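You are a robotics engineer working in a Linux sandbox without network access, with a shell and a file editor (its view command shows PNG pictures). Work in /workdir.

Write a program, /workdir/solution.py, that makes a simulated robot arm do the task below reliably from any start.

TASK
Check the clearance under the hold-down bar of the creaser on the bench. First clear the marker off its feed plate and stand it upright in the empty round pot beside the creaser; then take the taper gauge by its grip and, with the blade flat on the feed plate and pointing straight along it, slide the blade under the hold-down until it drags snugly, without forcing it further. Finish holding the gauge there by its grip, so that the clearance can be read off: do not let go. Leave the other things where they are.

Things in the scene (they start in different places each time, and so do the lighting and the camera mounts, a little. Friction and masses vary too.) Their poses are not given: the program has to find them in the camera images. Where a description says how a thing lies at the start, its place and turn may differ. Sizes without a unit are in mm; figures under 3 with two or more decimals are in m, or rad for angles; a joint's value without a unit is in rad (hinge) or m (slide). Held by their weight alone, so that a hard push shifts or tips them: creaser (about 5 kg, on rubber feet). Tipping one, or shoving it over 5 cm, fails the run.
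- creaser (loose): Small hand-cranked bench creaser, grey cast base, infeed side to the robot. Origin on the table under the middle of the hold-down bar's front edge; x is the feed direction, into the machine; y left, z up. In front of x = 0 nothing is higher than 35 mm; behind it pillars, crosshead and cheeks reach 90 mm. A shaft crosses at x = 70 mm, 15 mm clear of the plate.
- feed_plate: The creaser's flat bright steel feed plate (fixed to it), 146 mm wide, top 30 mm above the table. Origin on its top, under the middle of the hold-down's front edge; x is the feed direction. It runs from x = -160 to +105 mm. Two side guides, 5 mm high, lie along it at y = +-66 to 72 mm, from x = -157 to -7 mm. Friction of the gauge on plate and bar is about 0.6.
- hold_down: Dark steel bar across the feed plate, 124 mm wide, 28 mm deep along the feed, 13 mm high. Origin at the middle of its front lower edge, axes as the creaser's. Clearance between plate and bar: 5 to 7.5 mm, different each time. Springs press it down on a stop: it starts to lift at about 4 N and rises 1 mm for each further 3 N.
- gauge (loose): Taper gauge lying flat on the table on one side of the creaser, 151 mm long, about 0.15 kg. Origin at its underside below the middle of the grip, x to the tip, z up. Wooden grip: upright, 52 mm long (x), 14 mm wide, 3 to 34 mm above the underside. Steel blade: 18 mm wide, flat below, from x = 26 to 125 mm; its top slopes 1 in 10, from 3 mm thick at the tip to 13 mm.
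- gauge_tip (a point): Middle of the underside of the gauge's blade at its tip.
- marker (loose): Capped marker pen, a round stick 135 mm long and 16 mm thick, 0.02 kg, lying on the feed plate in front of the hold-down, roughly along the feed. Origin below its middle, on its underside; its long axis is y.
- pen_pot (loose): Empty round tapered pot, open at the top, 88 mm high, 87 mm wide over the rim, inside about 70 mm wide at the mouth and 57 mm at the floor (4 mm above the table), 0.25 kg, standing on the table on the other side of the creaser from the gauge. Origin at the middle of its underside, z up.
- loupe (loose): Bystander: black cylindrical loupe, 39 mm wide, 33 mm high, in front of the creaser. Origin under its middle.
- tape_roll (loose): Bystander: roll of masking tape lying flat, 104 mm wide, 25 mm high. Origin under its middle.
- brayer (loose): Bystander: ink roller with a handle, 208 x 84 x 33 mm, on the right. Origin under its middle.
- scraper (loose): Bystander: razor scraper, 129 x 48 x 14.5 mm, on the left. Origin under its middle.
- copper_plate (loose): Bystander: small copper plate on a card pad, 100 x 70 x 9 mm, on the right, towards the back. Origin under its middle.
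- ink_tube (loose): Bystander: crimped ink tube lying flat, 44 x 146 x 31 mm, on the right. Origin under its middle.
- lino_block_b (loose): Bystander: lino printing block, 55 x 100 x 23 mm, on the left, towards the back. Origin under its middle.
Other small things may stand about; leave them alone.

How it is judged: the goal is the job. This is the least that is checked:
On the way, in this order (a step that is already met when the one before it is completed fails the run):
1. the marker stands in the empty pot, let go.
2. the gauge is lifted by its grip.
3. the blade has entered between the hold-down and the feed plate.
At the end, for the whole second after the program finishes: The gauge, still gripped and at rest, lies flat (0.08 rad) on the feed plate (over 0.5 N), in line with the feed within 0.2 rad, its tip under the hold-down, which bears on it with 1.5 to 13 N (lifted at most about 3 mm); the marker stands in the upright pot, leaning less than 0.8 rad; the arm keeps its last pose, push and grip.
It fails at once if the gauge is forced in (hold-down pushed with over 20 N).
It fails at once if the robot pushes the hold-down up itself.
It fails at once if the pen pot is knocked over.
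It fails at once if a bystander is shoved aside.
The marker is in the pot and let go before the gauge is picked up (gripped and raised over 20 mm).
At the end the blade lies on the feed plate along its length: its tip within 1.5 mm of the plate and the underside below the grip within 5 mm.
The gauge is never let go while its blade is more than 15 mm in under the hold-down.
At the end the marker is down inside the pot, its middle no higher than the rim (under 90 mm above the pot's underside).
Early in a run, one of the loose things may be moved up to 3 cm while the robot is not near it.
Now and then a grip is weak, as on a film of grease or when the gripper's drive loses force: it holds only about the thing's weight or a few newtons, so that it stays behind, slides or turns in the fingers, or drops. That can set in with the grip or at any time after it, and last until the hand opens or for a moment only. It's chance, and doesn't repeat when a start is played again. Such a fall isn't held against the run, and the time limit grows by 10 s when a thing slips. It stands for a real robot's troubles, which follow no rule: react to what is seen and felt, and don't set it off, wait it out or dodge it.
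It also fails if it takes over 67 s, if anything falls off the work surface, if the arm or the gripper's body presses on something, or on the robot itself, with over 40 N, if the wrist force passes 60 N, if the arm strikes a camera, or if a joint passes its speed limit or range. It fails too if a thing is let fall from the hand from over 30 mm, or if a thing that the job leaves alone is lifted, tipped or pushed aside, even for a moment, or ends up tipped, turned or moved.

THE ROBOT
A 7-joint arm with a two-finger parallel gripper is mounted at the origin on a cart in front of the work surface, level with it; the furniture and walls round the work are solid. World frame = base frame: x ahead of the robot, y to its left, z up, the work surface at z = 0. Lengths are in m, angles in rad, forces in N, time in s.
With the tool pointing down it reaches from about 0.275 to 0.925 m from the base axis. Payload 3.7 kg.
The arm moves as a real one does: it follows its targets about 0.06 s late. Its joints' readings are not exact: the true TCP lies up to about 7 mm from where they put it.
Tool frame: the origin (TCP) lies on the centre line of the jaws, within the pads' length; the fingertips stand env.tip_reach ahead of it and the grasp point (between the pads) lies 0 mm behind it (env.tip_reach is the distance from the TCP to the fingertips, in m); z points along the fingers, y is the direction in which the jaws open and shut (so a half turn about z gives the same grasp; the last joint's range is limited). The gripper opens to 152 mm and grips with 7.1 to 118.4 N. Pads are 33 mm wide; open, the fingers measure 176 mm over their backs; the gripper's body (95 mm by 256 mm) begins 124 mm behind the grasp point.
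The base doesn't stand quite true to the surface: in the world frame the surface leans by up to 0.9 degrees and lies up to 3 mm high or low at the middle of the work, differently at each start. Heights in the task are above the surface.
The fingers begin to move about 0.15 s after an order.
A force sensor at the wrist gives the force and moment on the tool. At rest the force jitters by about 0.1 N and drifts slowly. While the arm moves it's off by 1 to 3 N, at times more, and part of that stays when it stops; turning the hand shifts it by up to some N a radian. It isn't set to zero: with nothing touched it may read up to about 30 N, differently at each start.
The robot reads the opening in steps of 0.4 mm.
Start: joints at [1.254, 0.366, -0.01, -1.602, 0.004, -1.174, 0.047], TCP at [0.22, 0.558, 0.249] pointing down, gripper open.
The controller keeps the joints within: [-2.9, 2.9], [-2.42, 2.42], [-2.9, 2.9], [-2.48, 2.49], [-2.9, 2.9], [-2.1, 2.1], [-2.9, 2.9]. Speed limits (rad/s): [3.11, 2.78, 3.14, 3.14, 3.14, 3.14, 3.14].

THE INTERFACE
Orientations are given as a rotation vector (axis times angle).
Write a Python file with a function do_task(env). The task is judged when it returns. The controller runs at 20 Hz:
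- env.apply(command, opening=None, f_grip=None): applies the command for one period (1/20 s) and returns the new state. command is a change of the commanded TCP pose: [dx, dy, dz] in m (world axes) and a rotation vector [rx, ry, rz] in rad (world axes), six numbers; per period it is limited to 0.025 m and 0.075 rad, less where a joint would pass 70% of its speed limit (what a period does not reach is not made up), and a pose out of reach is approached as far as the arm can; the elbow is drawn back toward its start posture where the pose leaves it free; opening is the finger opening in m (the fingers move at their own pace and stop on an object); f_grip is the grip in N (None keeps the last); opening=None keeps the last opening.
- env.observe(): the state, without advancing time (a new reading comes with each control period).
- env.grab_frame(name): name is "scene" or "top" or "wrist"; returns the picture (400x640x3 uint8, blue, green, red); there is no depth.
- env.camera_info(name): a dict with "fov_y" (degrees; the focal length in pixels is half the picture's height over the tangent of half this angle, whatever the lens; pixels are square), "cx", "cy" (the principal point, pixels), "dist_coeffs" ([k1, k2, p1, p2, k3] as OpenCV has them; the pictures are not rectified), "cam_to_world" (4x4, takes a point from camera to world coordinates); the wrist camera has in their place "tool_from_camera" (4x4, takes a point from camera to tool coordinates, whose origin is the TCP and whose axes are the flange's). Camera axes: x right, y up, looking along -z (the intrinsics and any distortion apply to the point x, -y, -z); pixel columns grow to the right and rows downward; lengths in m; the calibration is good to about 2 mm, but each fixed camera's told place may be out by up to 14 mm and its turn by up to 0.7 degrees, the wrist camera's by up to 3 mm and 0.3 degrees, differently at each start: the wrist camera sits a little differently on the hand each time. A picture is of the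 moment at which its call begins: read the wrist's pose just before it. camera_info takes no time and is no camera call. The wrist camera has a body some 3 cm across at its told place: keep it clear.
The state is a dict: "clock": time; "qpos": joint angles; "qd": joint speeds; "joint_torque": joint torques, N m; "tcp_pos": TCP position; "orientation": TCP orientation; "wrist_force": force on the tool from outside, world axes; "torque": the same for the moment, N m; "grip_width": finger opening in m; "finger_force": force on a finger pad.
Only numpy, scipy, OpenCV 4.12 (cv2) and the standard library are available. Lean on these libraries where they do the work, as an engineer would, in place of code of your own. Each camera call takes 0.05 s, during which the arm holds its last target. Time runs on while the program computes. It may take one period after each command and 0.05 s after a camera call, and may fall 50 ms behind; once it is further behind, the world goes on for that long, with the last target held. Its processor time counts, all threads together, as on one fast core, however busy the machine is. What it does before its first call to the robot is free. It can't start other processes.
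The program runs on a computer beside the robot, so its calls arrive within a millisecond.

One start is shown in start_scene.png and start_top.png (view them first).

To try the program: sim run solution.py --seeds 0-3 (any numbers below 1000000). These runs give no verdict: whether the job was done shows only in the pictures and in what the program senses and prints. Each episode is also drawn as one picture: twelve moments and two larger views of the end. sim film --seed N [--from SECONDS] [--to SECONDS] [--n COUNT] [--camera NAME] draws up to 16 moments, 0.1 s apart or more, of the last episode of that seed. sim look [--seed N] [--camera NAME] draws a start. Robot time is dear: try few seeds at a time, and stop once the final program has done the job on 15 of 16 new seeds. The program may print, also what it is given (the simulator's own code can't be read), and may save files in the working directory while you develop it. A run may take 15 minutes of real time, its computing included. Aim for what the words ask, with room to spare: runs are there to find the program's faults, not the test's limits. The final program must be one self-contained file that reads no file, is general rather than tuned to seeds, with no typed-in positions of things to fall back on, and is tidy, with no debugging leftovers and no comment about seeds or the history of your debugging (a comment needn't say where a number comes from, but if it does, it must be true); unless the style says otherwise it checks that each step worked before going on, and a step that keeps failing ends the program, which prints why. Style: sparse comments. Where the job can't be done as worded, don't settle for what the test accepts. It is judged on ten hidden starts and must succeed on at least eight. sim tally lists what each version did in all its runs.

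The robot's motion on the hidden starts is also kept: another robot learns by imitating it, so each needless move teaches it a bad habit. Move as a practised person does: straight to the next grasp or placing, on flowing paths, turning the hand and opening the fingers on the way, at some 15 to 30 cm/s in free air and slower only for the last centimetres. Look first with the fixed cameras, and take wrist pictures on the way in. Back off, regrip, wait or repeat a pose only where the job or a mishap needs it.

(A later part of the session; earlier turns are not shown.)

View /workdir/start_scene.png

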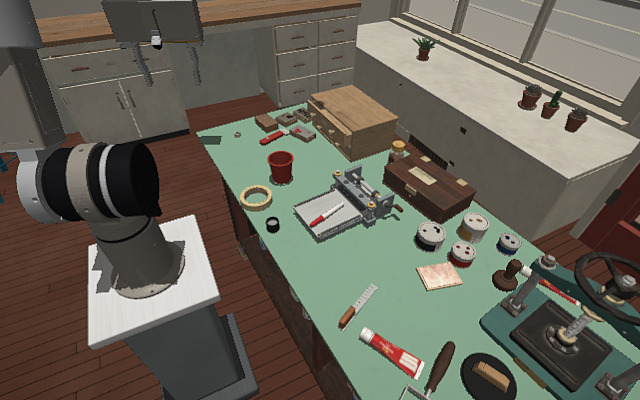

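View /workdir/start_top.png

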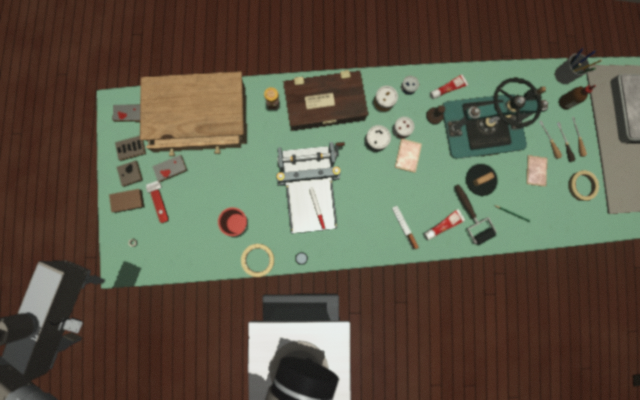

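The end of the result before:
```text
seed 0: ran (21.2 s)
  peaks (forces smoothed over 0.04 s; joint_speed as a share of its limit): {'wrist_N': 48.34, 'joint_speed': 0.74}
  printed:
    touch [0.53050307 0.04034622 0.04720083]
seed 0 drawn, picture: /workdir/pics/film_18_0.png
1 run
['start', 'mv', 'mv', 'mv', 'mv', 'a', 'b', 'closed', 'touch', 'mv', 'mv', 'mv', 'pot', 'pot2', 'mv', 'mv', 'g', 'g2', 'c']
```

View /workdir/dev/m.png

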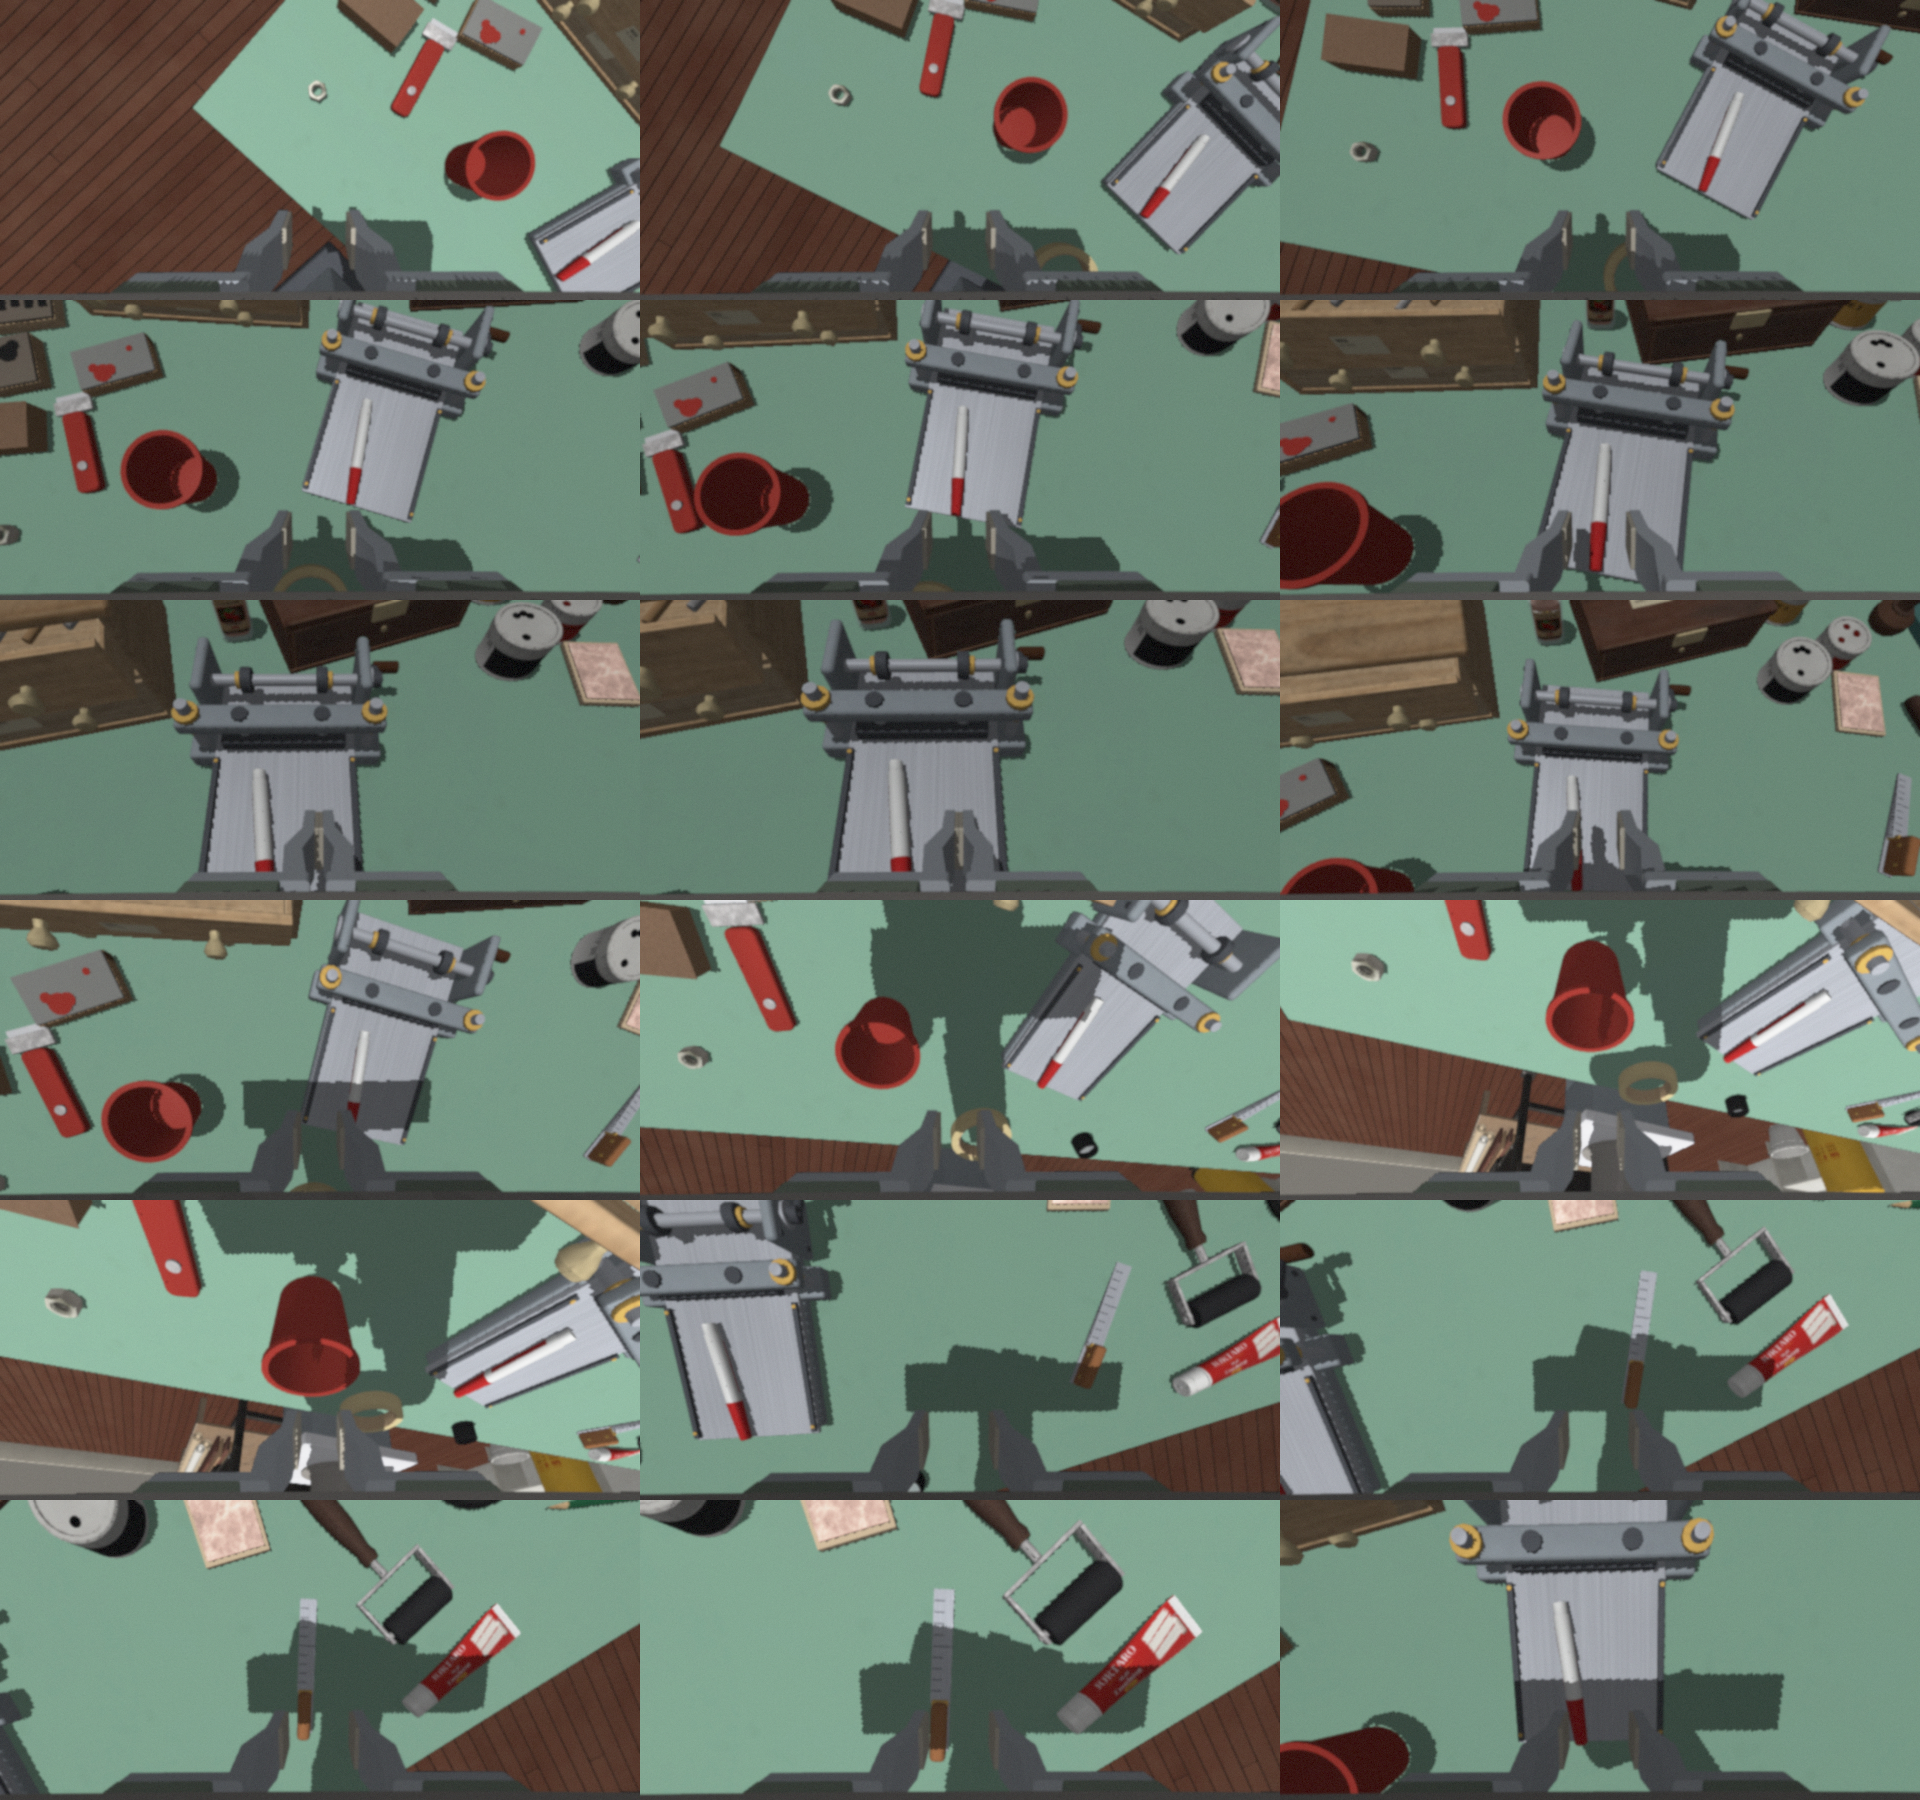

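```bash
cd /workdir; cat > dev/an.py <<'E'
import pickle,cv2,numpy as np
from scipy.spatial.transform import Rotation as Ro
from scipy.optimize import least_squares
np.set_printoptions(precision=3,suppress=True,linewidth=200)
log,pics=pickle.load(open('/workdir/dev/p2.pkl','rb'))
def fk(q,d,sg):
    R=np.eye(3);p=np.zeros(3)
    for i,(ax,l) in enumerate(zip('zyzyzyz',[d[0],0,d[1],0,d[2],0,d[3]])):
        R=R@Ro.from_euler(ax,sg[i]*q[i]).as_matrix(); p=p+R[:,2]*l
        if i==2:p=p+R[:,0]*d[4]
        if i==3:p=p+R[:,0]*d[5]
        if i==0:p=p+R[:,0]*d[6]
        if i==5:p=p+R[:,0]*d[7]
    return p,R
import itertools
L=log[::12]
res=[]
for s3,s5,s6,s7 in itertools.product([1,-1],repeat=4):
    sg=[1,1,s3,-1,s5,s6,s7]
    r=least_squares(lambda d:np.concatenate([fk(l['qpos'],d,sg)[0]-l['tcp_pos'] for l in L]),[.34,.4,.4,.4,0,0,0,0])
    D=np.array([(Ro.from_matrix(fk(l['qpos'],r.x,sg)[1]).inv()*Ro.from_rotvec(l['orientation'])).as_matrix() for l in L])
    res.append((r.cost+D.std(0).sum(),sg,r.x,D[0]))
res.sort(key=lambda x:x[0]); print(res[0],res[1][0])
for i,l in enumerate(log):
    if i%4==0 or 108<i<160: print(i,round(l['clock'],2),l['tcp_pos']*1e3,(l['tcp_pos']-l['cp'])*1e3,round((Ro.from_rotvec(l['orientation'])*Ro.from_rotvec(l['cR']).inv()).magnitude(),3),l['wrist_force'].round(1),l['qpos'].round(2),round(l['grip_width'],4),round(l['finger_force'],1))
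E
python3 dev/an.py
```

View /workdir/pics/film_18_0.png

```text
(np.float64(0.009792346182012423), [1, 1, 1, -1, 1, -1, 1], array([ 0.202,  0.533,  0.47 ,  0.332, -0.096, -0.059, -0.095, -0.108]), array([[-1.,  0., -0.],
       [-0., -1.,  0.],
       [-0.,  0.,  1.]])) 0.9173005345554969
0 0.1 [219.39  557.929 248.759] [-0.261  0.514  0.097] 0.001 [  4.3   8.3 -14. ] [ 1.25  0.37 -0.01 -1.6   0.   -1.17  0.05] 0.1525 0.0
4 0.3 [221.814 554.949 248.314] [-3.82   9.168  1.86 ] 0.017 [  3.5  10.2 -13.6] [ 1.25  0.36 -0.02 -1.61  0.   -1.16  0.06] 0.1385 0.0
8 0.5 [232.433 530.83  244.13 ] [-6.082 10.102  2.427] 0.024 [  4.2   9.  -13.6] [ 1.25  0.33 -0.05 -1.67  0.   -1.12  0.08] 0.0947 0.0
12 0.7 [248.512 497.81  238.071] [-8.471 12.996  3.18 ] 0.03 [  3.2   8.9 -13.8] [ 1.25  0.29 -0.09 -1.75  0.   -1.07  0.12] 0.0508 0.0
16 0.9 [270.159 455.817 230.142] [-9.563 15.224  3.64 ] 0.035 [  3.6   8.  -14.4] [ 1.24  0.25 -0.14 -1.83 -0.   -1.    0.17] 0.045 0.0
20 1.15 [298.142 400.959 220.989] [-7.276 10.338  3.966] 0.027 [  3.4   9.4 -12.1] [ 1.22  0.2  -0.2  -1.93 -0.02 -0.93  0.23] 0.045 0.0
24 1.35 [323.168 355.304 210.6  ] [-9.588 17.849  3.661] 0.04 [  4.1   9.2 -16. ] [ 1.19  0.17 -0.26 -2.   -0.04 -0.85  0.29] 0.045 0.0
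28 1.6 [353.798 294.429 200.136] [-6.625 10.779  3.403] 0.027 [  2.6  10.3 -12.7] [ 1.14  0.14 -0.32 -2.08 -0.07 -0.78  0.34] 0.045 0.0
32 1.8 [379.196 248.843 190.583] [-7.909 17.082  3.693] 0.038 [  4.1   8.2 -14.4] [ 1.09  0.13 -0.37 -2.13 -0.08 -0.7   0.38] 0.045 0.0
36 2.05 [406.738 193.872 181.838] [-4.749  9.527  3.943] 0.021 [  3.5   9.6 -13.7] [ 1.01  0.13 -0.43 -2.17 -0.08 -0.63  0.39] 0.045 0.0
40 2.25 [429.289 156.263 177.53 ] [-2.965 12.304  7.295] 0.032 [  5.9   7.  -12.8] [ 0.94  0.14 -0.46 -2.19 -0.08 -0.57  0.39] 0.045 0.0
44 2.5 [447.329 118.371 169.764] [-0.764  5.216  5.372] 0.016 [  3.7   8.5 -13.8] [ 0.86  0.16 -0.48 -2.21 -0.06 -0.52  0.37] 0.045 0.0
48 2.7 [456.809  99.063 163.799] [-0.881  4.57   2.947] 0.011 [  5.4   7.4 -14.7] [ 0.81  0.18 -0.48 -2.21 -0.04 -0.49  0.36] 0.045 0.0
52 2.9 [460.712  86.768 161.067] [ 0.712 -3.232  1.067] 0.007 [  5.8   5.9 -13.3] [ 0.78  0.18 -0.48 -2.21 -0.03 -0.48  0.35] 0.045 0.0
56 3.15 [459.555  90.15  159.352] [-0.735  0.15  -0.14 ] 0.006 [  5.2   7.5 -14. ] [ 0.77  0.18 -0.46 -2.22 -0.03 -0.48  0.36] 0.045 0.0
60 3.35 [465.799  90.918 155.034] [-0.451  0.918  5.972] 0.014 [  4.9   6.8 -12.5] [ 0.78  0.19 -0.46 -2.24 -0.05 -0.41  0.39] 0.045 0.0
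64 3.55 [475.714  91.782 138.249] [-1.296  1.782  8.017] 0.021 [  5.6   6.7 -14. ] [ 0.83  0.23 -0.5  -2.31 -0.1  -0.24  0.45] 0.045 0.0
68 3.75 [487.192  91.183 117.009] [-1.538  1.183  7.287] 0.02 [  5.2   7.7 -13.7] [ 0.9   0.32 -0.58 -2.38 -0.1  -0.02  0.48] 0.045 0.0
72 3.95 [496.123  89.294  98.297] [-1.447 -0.706  4.045] 0.014 [  5.2   7.1 -14.3] [ 0.92  0.42 -0.59 -2.44 -0.03  0.18  0.45] 0.045 0.0
76 4.15 [499.36   90.123  89.843] [-0.64   0.123 -0.157] 0.004 [  4.7   7.6 -14.1] [ 0.9   0.45 -0.57 -2.46  0.04  0.26  0.4 ] 0.045 0.0
80 4.4 [499.11   89.543  88.964] [-1.107 -0.095 -0.891] 0.004 [  5.    8.2 -13.3] [ 0.89  0.45 -0.55 -2.46  0.07  0.26  0.37] 0.045 0.0
84 4.6 [500.557  84.513  88.729] [-4.13   2.325  1.854] 0.011 [  4.7   7.8 -14.1] [ 0.87  0.45 -0.54 -2.46  0.11  0.25  0.35] 0.031 0.0
88 4.8 [511.023  73.665  86.328] [-1.734  4.927  4.833] 0.017 [  4.8   7.3 -13.7] [ 0.85  0.47 -0.54 -2.44  0.15  0.25  0.34] 0.0012 0.0
92 5.0 [519.646  57.852  78.043] [-1.902  3.764  2.408] 0.014 [  5.7   6.8 -13.4] [ 0.82  0.5  -0.54 -2.41  0.19  0.25  0.34] 0.0004 0.0
96 5.2 [527.075  45.651  72.334] [-1.103  2.613  1.119] 0.01 [  5.4   6.3 -14.2] [ 0.81  0.53 -0.54 -2.39  0.23  0.24  0.34] 0.0004 0.0
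100 5.4 [530.357  39.749  70.453] [ 0.357 -0.251  0.453] 0.002 [  5.1   7.7 -13.9] [ 0.8   0.54 -0.54 -2.38  0.25  0.23  0.34] 0.0004 0.0
104 5.6 [529.538  39.622  69.475] [-0.462 -0.378 -0.525] 0.003 [  5.    7.3 -13.4] [ 0.79  0.54 -0.54 -2.38  0.26  0.23  0.33] 0.0004 0.0
108 5.85 [529.098  39.57   68.533] [-0.902 -0.43  -0.767] 0.005 [  5.6   7.5 -13. ] [ 0.79  0.54 -0.53 -2.38  0.27  0.23  0.31] 0.0004 0.0
109 5.9 [529.182  39.7    68.2  ] [-0.818 -0.3   -0.4  ] 0.005 [  5.6   7.  -12.8] [ 0.79  0.54 -0.53 -2.38  0.27  0.23  0.31] 0.0004 0.0
110 5.95 [529.009  39.915  67.534] [-0.991 -0.085 -0.366] 0.005 [  5.9   7.3 -13.1] [ 0.79  0.54 -0.53 -2.38  0.27  0.23  0.31] 0.0004 0.0
111 6.0 [528.824  40.208  66.801] [-1.176  0.208 -0.399] 0.006 [  5.8   7.6 -13. ] [ 0.78  0.54 -0.52 -2.38  0.27  0.23  0.31] 0.0004 0.0
112 6.05 [529.297  40.575  66.502] [-0.703  0.575  0.002] 0.005 [  5.1   7.4 -13.4] [ 0.78  0.54 -0.52 -2.38  0.27  0.23  0.31] 0.0004 0.0
113 6.1 [530.368  40.991  66.618] [0.368 0.991 0.818] 0.002 [  5.4   7.8 -13.3] [ 0.78  0.54 -0.52 -2.38  0.28  0.24  0.31] 0.0004 0.0
114 6.15 [531.357  41.353  66.707] [1.357 1.353 1.607] 0.001 [  5.1   7.4 -13.3] [ 0.78  0.54 -0.51 -2.38  0.28  0.24  0.3 ] 0.0004 0.0
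115 6.2 [532.225  41.695  66.731] [2.225 1.695 2.331] 0.003 [  5.1   7.3 -13.2] [ 0.77  0.54 -0.51 -2.38  0.28  0.25  0.3 ] 0.0004 0.0
116 6.25 [533.032  42.038  66.722] [3.032 2.038 3.022] 0.005 [  4.8   7.1 -13.4] [ 0.77  0.54 -0.51 -2.38  0.28  0.25  0.3 ] 0.0004 0.0
117 6.3 [533.792  42.389  66.686] [3.792 2.389 3.686] 0.007 [  4.8   6.9 -13.4] [ 0.77  0.54 -0.51 -2.38  0.28  0.25  0.3 ] 0.0004 0.0
118 6.35 [534.518  42.747  66.631] [4.518 2.747 4.331] 0.009 [  5.    7.3 -13.1] [ 0.76  0.54 -0.5  -2.38  0.28  0.25  0.3 ] 0.0004 0.0
119 6.4 [534.658  42.849  66.348] [4.658 2.849 4.748] 0.01 [  5.6   7.4 -13.5] [ 0.76  0.54 -0.5  -2.38  0.29  0.26  0.3 ] 0.0004 0.0
120 6.45 [534.053  42.658  65.719] [4.053 2.658 4.819] 0.01 [  5.1   7.5 -13.5] [ 0.76  0.54 -0.5  -2.39  0.29  0.26  0.29] 0.0004 0.0
121 6.5 [533.369  42.374  64.917] [3.369 2.374 4.717] 0.009 [  4.6   7.3 -13.3] [ 0.76  0.54 -0.49 -2.39  0.29  0.26  0.29] 0.0004 0.0
122 6.55 [532.725  42.022  63.815] [2.725 2.022 4.315] 0.008 [  4.6   6.9 -13.4] [ 0.76  0.54 -0.49 -2.39  0.29  0.26  0.29] 0.0004 0.0
123 6.6 [532.149  41.674  62.545] [2.149 1.674 3.745] 0.007 [  4.9   7.1 -13.4] [ 0.75  0.54 -0.49 -2.39  0.29  0.27  0.29] 0.0004 0.0
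124 6.65 [531.657  41.363  61.251] [1.657 1.363 3.151] 0.005 [  5.4   7.2 -13.6] [ 0.75  0.54 -0.49 -2.39  0.29  0.27  0.29] 0.0004 0.0
125 6.7 [531.263  41.104  60.028] [1.263 1.104 2.628] 0.004 [  5.6   7.4 -13.1] [ 0.75  0.54 -0.48 -2.39  0.29  0.27  0.29] 0.0004 0.0
126 6.75 [530.968  40.903  58.921] [0.968 0.903 2.221] 0.003 [  5.2   7.3 -13.3] [ 0.75  0.55 -0.48 -2.39  0.3   0.27  0.29] 0.0004 0.0
127 6.8 [530.753  40.75   57.93 ] [0.753 0.75  1.93 ] 0.002 [  4.9   7.3 -13.4] [ 0.74  0.55 -0.48 -2.39  0.3   0.27  0.28] 0.0004 0.0
128 6.85 [530.604  40.642  57.036] [0.604 0.642 1.736] 0.002 [  5.5   7.3 -13.1] [ 0.74  0.55 -0.47 -2.4   0.3   0.28  0.28] 0.0004 0.0
129 6.9 [530.504  40.57   56.214] [0.504 0.57  1.614] 0.002 [  4.8   7.3 -12.8] [ 0.74  0.55 -0.47 -2.4   0.3   0.28  0.28] 0.0004 0.0
130 6.95 [530.435  40.522  55.442] [0.435 0.522 1.542] 0.002 [  5.    7.4 -13.1] [ 0.74  0.55 -0.47 -2.4   0.3   0.28  0.28] 0.0004 0.0
131 7.0 [530.389  40.49   54.699] [0.389 0.49  1.499] 0.002 [  5.    7.6 -13.3] [ 0.73  0.55 -0.47 -2.4   0.3   0.28  0.28] 0.0004 0.0
132 7.05 [530.354  40.469  53.971] [0.354 0.469 1.471] 0.002 [  5.1   7.1 -13.2] [ 0.73  0.55 -0.46 -2.4   0.3   0.29  0.28] 0.0004 0.0
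133 7.1 [530.332  40.455  53.254] [0.332 0.455 1.454] 0.002 [  5.1   7.6 -13.2] [ 0.73  0.55 -0.46 -2.4   0.3   0.29  0.28] 0.0004 0.0
134 7.15 [530.313  40.445  52.541] [0.313 0.445 1.441] 0.002 [  5.1   7.6 -13.1] [ 0.73  0.56 -0.46 -2.4   0.31  0.29  0.28] 0.0004 0.0
135 7.2 [530.298  40.437  51.831] [0.298 0.437 1.431] 0.002 [  5.    7.5 -13.4] [ 0.72  0.56 -0.45 -2.4   0.31  0.29  0.28] 0.0004 0.0
136 7.25 [530.288  40.432  51.125] [0.288 0.432 1.425] 0.001 [  5.    7.5 -13.7] [ 0.72  0.56 -0.45 -2.4   0.31  0.3   0.27] 0.0004 0.0
137 7.3 [530.279  40.427  50.419] [0.279 0.427 1.419] 0.001 [  5.2   7.4 -13.5] [ 0.72  0.56 -0.45 -2.4   0.31  0.3   0.27] 0.0004 0.0
138 7.35 [530.272  40.423  49.714] [0.272 0.423 1.414] 0.001 [  5.4   7.4 -13. ] [ 0.72  0.56 -0.45 -2.4   0.31  0.3   0.27] 0.0004 0.0
139 7.4 [530.269  40.42   49.012] [0.269 0.42  1.412] 0.001 [  5.1   7.3 -13. ] [ 0.71  0.56 -0.44 -2.4   0.31  0.3   0.27] 0.0004 0.0
140 7.45 [530.265  40.418  48.309] [0.265 0.418 1.409] 0.001 [  5.2   7.5 -13.4] [ 0.71  0.56 -0.44 -2.4   0.31  0.3   0.27] 0.0004 0.0
141 7.5 [530.293  40.413  47.633] [0.293 0.413 1.433] 0.002 [  4.    7.4 -10.3] [ 0.71  0.56 -0.44 -2.4   0.31  0.31  0.27] 0.0004 1.7
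142 7.55 [530.503  40.346  47.201] [0.503 0.346 1.701] 0.002 [-4.6 10.3  5.8] [ 0.71  0.56 -0.44 -2.4   0.31  0.31  0.27] 0.0004 9.6
143 7.6 [530.596  40.287  46.898] [0.596 0.287 1.398] 0.003 [-11.9  12.9  18.8] [ 0.71  0.57 -0.43 -2.41  0.31  0.31  0.27] 0.0004 16.3
144 7.65 [530.592  40.283  46.812] [0.592 0.283 1.312] 0.004 [-12.6  13.3  20.9] [ 0.71  0.57 -0.43 -2.41  0.31  0.31  0.27] 0.0004 17.1
145 7.7 [530.594  40.281  46.777] [0.594 0.281 1.277] 0.004 [-13.2  13.9  22.2] [ 0.71  0.57 -0.43 -2.41  0.32  0.31  0.27] 0.0004 17.8
146 7.75 [530.593  40.279  46.749] [0.593 0.279 1.249] 0.004 [-13.8  14.3  23.5] [ 0.71  0.57 -0.43 -2.41  0.32  0.31  0.27] 0.0004 18.5
147 7.8 [530.599  40.283  46.717] [0.599 0.283 1.217] 0.004 [-14.4  14.8  25.5] [ 0.71  0.57 -0.43 -2.41  0.32  0.32  0.26] 0.0004 19.4
148 7.85 [530.609  40.284  46.682] [0.609 0.284 1.182] 0.004 [-15.6  15.1  27.7] [ 0.7   0.57 -0.43 -2.41  0.32  0.32  0.26] 0.0004 20.5
149 7.95 [530.614  40.28   46.639] [ 0.614  0.28  -0.034] 0.004 [-16.1  16.3  29.2] [ 0.7   0.57 -0.43 -2.41  0.32  0.32  0.26] 0.0004 21.2
150 8.0 [530.603  40.238  46.661] [ 0.603  0.238 -3.329] 0.005 [-14.3  18.8  26.4] [ 0.7   0.57 -0.43 -2.41  0.32  0.32  0.26] 0.0004 20.0
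151 8.05 [529.84   40.068  47.207] [-0.16   0.068 -7.937] 0.006 [12.2 10.8 -8.8] [ 0.71  0.56 -0.43 -2.4   0.32  0.31  0.25] 0.0004 2.8
152 8.1 [525.81   38.375  48.264] [ -4.19   -1.625 -13.565] 0.01 [  4.2   7.6 -15.6] [ 0.72  0.56 -0.45 -2.4   0.33  0.29  0.25] 0.0054 0.0
153 8.15 [522.723  36.631  52.317] [ -7.277  -3.369 -17.42 ] 0.018 [  2.7   6.2 -15.9] [ 0.73  0.55 -0.46 -2.4   0.33  0.26  0.24] 0.0144 0.0
154 8.2 [522.205  35.762  59.637] [ -7.795  -4.238 -18.928] 0.019 [  3.7   7.2 -14.7] [ 0.75  0.53 -0.49 -2.39  0.34  0.24  0.23] 0.0237 0.0
155 8.25 [522.746  35.546  68.776] [ -7.254  -4.454 -19.228] 0.018 [  5.4   6.3 -14.2] [ 0.78  0.52 -0.52 -2.38  0.34  0.21  0.23] 0.0279 0.0
156 8.3 [523.412  35.626  78.748] [ -6.588  -4.374 -19.002] 0.016 [  5.9   6.7 -13.7] [ 0.81  0.5  -0.56 -2.37  0.35  0.18  0.22] 0.0291 0.0
157 8.35 [523.954  35.776  89.005] [ -6.046  -4.224 -18.49 ] 0.015 [  4.2   6.  -12.7] [ 0.84  0.49 -0.6  -2.36  0.35  0.14  0.21] 0.0299 0.0
158 8.4 [524.38   35.895  99.201] [ -5.62   -4.105 -17.734] 0.014 [  5.2   6.9 -12.2] [ 0.88  0.48 -0.64 -2.34  0.36  0.11  0.21] 0.0299 0.0
159 8.45 [524.739  35.97  109.041] [ -5.261  -4.03  -16.722] 0.013 [  4.    7.1 -12.6] [ 0.92  0.47 -0.68 -2.33  0.36  0.08  0.21] 0.0299 0.0
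160 8.5 [525.059  35.996 118.248] [ -4.941  -4.004 -15.424] 0.013 [  5.1   7.6 -12.6] [ 0.95  0.46 -0.72 -2.32  0.36  0.05  0.21] 0.0299 0.0
164 8.7 [525.713  35.952 142.694] [-4.287 -4.048 -7.306] 0.011 [  5.    6.8 -11.9] [ 1.05  0.45 -0.82 -2.28  0.36 -0.03  0.21] 0.0299 0.0
168 8.9 [526.243  41.402 146.538] [-3.291 -5.12  -5.092] 0.014 [  4.8   6.2 -14.1] [ 1.06  0.44 -0.84 -2.26  0.34 -0.07  0.22] 0.0299 0.0
172 9.1 [525.636  56.629 151.021] [-2.621 -7.773 -5.08 ] 0.03 [  4.2   7.5 -14.5] [ 1.07  0.44 -0.85 -2.19  0.29 -0.22  0.23] 0.0299 0.0
176 9.35 [523.518  81.376 158.394] [-2.831 -9.743 -4.385] 0.043 [  2.9   4.8 -15.4] [ 1.05  0.44 -0.82 -2.07  0.23 -0.44  0.24] 0.0299 0.0
180 9.55 [522.552 115.335 170.454] [-1.437 -8.812 -0.583] 0.06 [  5.7   7.1 -13.9] [ 0.96  0.45 -0.71 -1.92  0.19 -0.7   0.21] 0.0299 0.0
184 9.75 [520.546 151.762 181.114] [-0.814 -9.2    0.873] 0.067 [  5.1   6.5 -13.6] [ 0.85  0.5  -0.58 -1.74  0.17 -0.98  0.16] 0.0299 0.0
188 10.0 [517.48  188.713 191.643] [ -1.16  -10.326   1.884] 0.068 [  5.6   9.  -13.9] [ 0.75  0.58 -0.46 -1.54  0.16 -1.26  0.12] 0.0299 0.0
192 10.2 [515.609 227.472 199.493] [-0.401 -8.381  0.53 ] 0.063 [  4.8   8.8 -15.1] [ 0.68  0.69 -0.33 -1.34  0.14 -1.52  0.1 ] 0.0299 0.0
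196 10.45 [512.184 261.445 206.329] [-1.468 -7.436 -0.891] 0.052 [  2.2   5.1 -14.7] [ 0.62  0.8  -0.22 -1.14  0.12 -1.76  0.08] 0.0299 0.0
200 10.65 [511.237 291.133 214.779] [-0.506 -4.465  0.88 ] 0.044 [  5.7   7.6 -14.3] [ 0.59  0.9  -0.12 -0.97  0.1  -1.97  0.08] 0.0299 0.0
204 10.85 [510.489 306.817 211.407] [ 0.023 -6.661 -6.962] 0.044 [  6.5   6.9 -13.3] [ 0.54  0.97  0.05 -0.87  0.02 -2.09  0.14] 0.0299 0.0
208 11.05 [500.309 315.13  206.263] [ -9.691  -4.87  -13.737] 0.04 [  5.1   7.8 -14.9] [ 0.43  0.95  0.33 -0.93 -0.08 -2.09  0.24] 0.0299 0.0
212 11.25 [501.596 308.165 206.901] [ -8.404 -11.835 -13.099] 0.037 [  4.7   7.8 -15.1] [ 0.43  0.95  0.32 -0.94 -0.09 -2.1   0.24] 0.0299 0.0
216 11.5 [499.523 306.86  206.425] [-10.477 -13.14   -1.68 ] 0.033 [  4.    7.1 -15.1] [ 0.43  0.94  0.32 -0.94 -0.09 -2.09  0.24] 0.0299 0.0
220 11.7 [500.362 308.928 185.827] [ -9.638 -11.072   2.212] 0.041 [  4.2   7.2 -13.8] [ 0.44  0.96  0.31 -0.96 -0.09 -2.05  0.24] 0.0299 0.0
224 11.9 [499.494 308.804 157.224] [-10.506 -11.196  -6.1  ] 0.034 [  5.2   7.3 -16.1] [ 0.44  0.98  0.29 -0.98 -0.09 -2.02  0.23] 0.0299 0.0
228 12.1 [499.301 308.807 148.516] [-10.699 -11.193 -11.484] 0.032 [  4.7   7.6 -14.4] [ 0.44  0.99  0.29 -0.98 -0.09 -2.    0.23] 0.0299 0.0
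232 12.35 [499.162 308.846 147.535] [-10.621  -8.834 -12.755] 0.026 [  5.8   8.8 -13.2] [ 0.44  0.99  0.29 -0.98 -0.09 -2.    0.23] 0.0299 0.0
236 12.55 [495.918 298.093 143.873] [-12.259  -2.467 -18.557] 0.01 [  4.3  10.1 -14.9] [ 0.44  0.96  0.27 -1.05 -0.09 -1.94  0.22] 0.0477 0.0
240 12.75 [494.298 270.599 148.955] [-11.015   0.599 -17.295] 0.014 [  3.7   8.  -14.2] [ 0.41  0.87  0.23 -1.17 -0.08 -1.83  0.21] 0.0501 0.0
244 12.95 [491.324 232.249 154.714] [-10.224   2.409 -16.556] 0.019 [  4.9   7.4 -14. ] [ 0.39  0.76  0.17 -1.32 -0.06 -1.69  0.2 ] 0.0501 0.0
248 13.15 [487.537 187.196 161.219] [ -9.706   3.276 -15.791] 0.022 [  6.    7.3 -14.8] [ 0.35  0.64  0.11 -1.47 -0.05 -1.53  0.18] 0.0501 0.0
252 13.35 [483.292 139.258 167.949] [ -9.465   3.178 -15.041] 0.022 [  6.4   7.6 -14.1] [ 0.32  0.53  0.05 -1.62 -0.03 -1.37  0.16] 0.0501 0.0
256 13.55 [478.954  92.277 174.373] [ -9.499   2.117 -14.357] 0.021 [  4.6   8.4 -14.1] [ 0.28  0.42 -0.02 -1.75 -0.02 -1.22  0.12] 0.0501 0.0
260 13.75 [474.927  50.047 180.004] [ -9.76    0.047 -13.746] 0.017 [  4.6   7.6 -13.7] [ 0.24  0.33 -0.07 -1.85 -0.   -1.09  0.09] 0.0501 0.0
264 13.95 [471.616  16.317 184.382] [-10.206  -3.123 -13.188] 0.014 [  3.5   6.6 -13.4] [ 0.2   0.27 -0.11 -1.93  0.02 -0.99  0.05] 0.0501 0.0
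268 14.15 [469.483  -4.679 187.207] [-10.734  -6.999 -12.503] 0.018 [  4.6   7.8 -14.1] [ 0.17  0.23 -0.13 -1.97  0.03 -0.93  0.02] 0.0501 0.0
272 14.35 [469.553 -11.514 188.779] [-10.322  -8.572 -10.507] 0.03 [  5.5   8.1 -14.2] [ 0.16  0.22 -0.14 -1.98  0.04 -0.92  0.01] 0.0501 0.0
276 14.55 [470.293 -26.559 188.102] [-8.67  -2.114 -5.972] 0.037 [  5.7   8.8 -13.5] [ 0.13  0.22 -0.15 -1.98  0.05 -0.91 -0.01] 0.0501 0.0
280 14.75 [468.238 -62.162 179.287] [-9.122  0.08  -5.624] 0.036 [  5.4   7.7 -13.5] [ 0.07  0.23 -0.17 -1.99  0.06 -0.89 -0.04] 0.0501 0.0
284 14.95 [ 462.088 -108.24   165.462] [-13.207   2.666  -7.652] 0.03 [  5.    7.1 -13.9] [-0.01  0.27 -0.2  -1.99  0.08 -0.87 -0.09] 0.0501 0.0
288 15.15 [ 456.27  -160.361  150.932] [-16.73    4.639  -9.068] 0.025 [  4.1   8.6 -14.2] [-0.1   0.31 -0.22 -1.97  0.1  -0.85 -0.14] 0.0501 0.0
292 15.4 [ 456.419 -213.348  138.977] [-14.286   5.747  -7.909] 0.028 [  5.9   6.7 -12.6] [-0.2   0.36 -0.23 -1.94  0.12 -0.83 -0.18] 0.0501 0.0
296 15.6 [ 453.294 -264.99   125.866] [-15.347   2.767  -9.223] 0.025 [  6.3   5.9 -14. ] [-0.3   0.41 -0.23 -1.9   0.14 -0.83 -0.21] 0.0501 0.0
300 15.85 [ 452.212 -307.756  117.456] [-14.825  -2.2    -8.47 ] 0.029 [  6.3   7.1 -13.7] [-0.37  0.45 -0.23 -1.86  0.15 -0.82 -0.22] 0.0501 0.0
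304 16.05 [ 451.912 -336.358  110.732] [-14.213  -9.3    -9.981] 0.032 [  5.2   5.  -14.3] [-0.43  0.48 -0.23 -1.83  0.15 -0.82 -0.22] 0.0501 0.0
308 16.25 [ 455.23  -340.568  108.261] [-10.77  -10.568 -11.739] 0.036 [  5.    6.7 -14.3] [-0.44  0.49 -0.21 -1.82  0.15 -0.82 -0.22] 0.0501 0.0
312 16.5 [ 457.212 -340.234  107.427] [ -8.788 -10.234  -9.25 ] 0.034 [  4.4   7.5 -14. ] [-0.45  0.49 -0.2  -1.82  0.14 -0.82 -0.21] 0.0501 0.0
316 16.7 [ 460.72  -343.432   97.358] [ -5.28  -13.432   0.973] 0.045 [  4.8   7.5 -12.9] [-0.46  0.49 -0.18 -1.83  0.14 -0.78 -0.21] 0.0501 0.0
320 16.9 [ 456.358 -341.976   67.842] [ -9.642 -11.976  -4.053] 0.035 [  6.2   7.1 -14.7] [-0.47  0.53 -0.17 -1.86  0.14 -0.73 -0.21] 0.0501 0.0
324 17.1 [ 454.913 -341.24    49.115] [-11.087 -11.24  -10.885] 0.031 [  5.6   7.1 -15. ] [-0.48  0.56 -0.15 -1.87  0.14 -0.7  -0.21] 0.0501 0.0
328 17.3 [ 455.592 -340.101   47.333] [-10.408 -10.101 -12.667] 0.032 [  4.9   6.8 -14. ] [-0.49  0.56 -0.15 -1.88  0.14 -0.69 -0.21] 0.0501 0.0
332 17.55 [ 451.849 -334.685   49.08 ] [-14.151 -21.091 -18.492] 0.038 [  4.4   5.4 -16.5] [-0.49  0.55 -0.14 -1.89  0.13 -0.69 -0.19] 0.0501 0.0
336 17.75 [ 455.25  -301.823   68.275] [-10.75  -26.034 -16.745] 0.046 [  5.    6.3 -14.3] [-0.43  0.49 -0.14 -1.93  0.12 -0.7  -0.16] 0.0501 0.0
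340 17.95 [ 456.739 -257.708   89.325] [ -9.261 -24.004 -15.119] 0.046 [  4.9   9.4 -12.8] [-0.35  0.43 -0.14 -1.97  0.1  -0.72 -0.11] 0.0501 0.0
344 18.15 [ 457.224 -222.12   105.862] [ -8.776 -17.662 -12.08 ] 0.043 [  4.3   8.3 -13.8] [-0.29  0.38 -0.14 -1.99  0.09 -0.74 -0.06] 0.0501 0.0
348 18.35 [ 456.941 -209.897  110.324] [ -9.701 -13.979  -9.384] 0.038 [  5.5   5.6 -13.8] [-0.27  0.37 -0.14 -2.    0.08 -0.75 -0.04] 0.0501 0.0
352 18.55 [ 455.97  -188.53   106.462] [-15.225 -21.591 -11.176] 0.035 [  3.6   5.8 -13.5] [-0.23  0.36 -0.13 -2.01  0.08 -0.74 -0.01] 0.0501 0.0
356 18.75 [ 463.57  -143.766  103.727] [-15.258 -25.399 -10.442] 0.037 [  5.3   5.7 -13. ] [-0.15  0.35 -0.11 -2.04  0.07 -0.73  0.06] 0.0501 0.0
360 18.95 [472.539 -86.924  99.897] [-15.461 -26.924 -10.103] 0.037 [  5.4   8.  -14.7] [-0.05  0.35 -0.09 -2.06  0.05 -0.71  0.16] 0.0501 0.0
364 19.15 [482.551 -27.285  97.882] [-14.621 -25.653  -7.949] 0.039 [  4.7   6.3 -13.6] [ 0.06  0.35 -0.07 -2.07  0.04 -0.7   0.25] 0.0501 0.0
368 19.35 [485.199  24.764  94.388] [-19.605 -22.174  -7.974] 0.034 [  4.9   7.4 -15.9] [ 0.16  0.35 -0.05 -2.06  0.03 -0.7   0.33] 0.0501 0.0
372 19.55 [491.69   60.129  91.452] [-17.668 -15.789  -8.839] 0.031 [  5.4   8.5 -14.7] [ 0.22  0.37 -0.04 -2.05  0.02 -0.7   0.38] 0.0501 0.0
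376 19.75 [497.547  70.568  89.569] [-12.453  -9.432 -10.431] 0.031 [  5.2   7.4 -14.1] [ 0.24  0.38 -0.04 -2.04  0.02 -0.7   0.4 ] 0.0501 0.0
```

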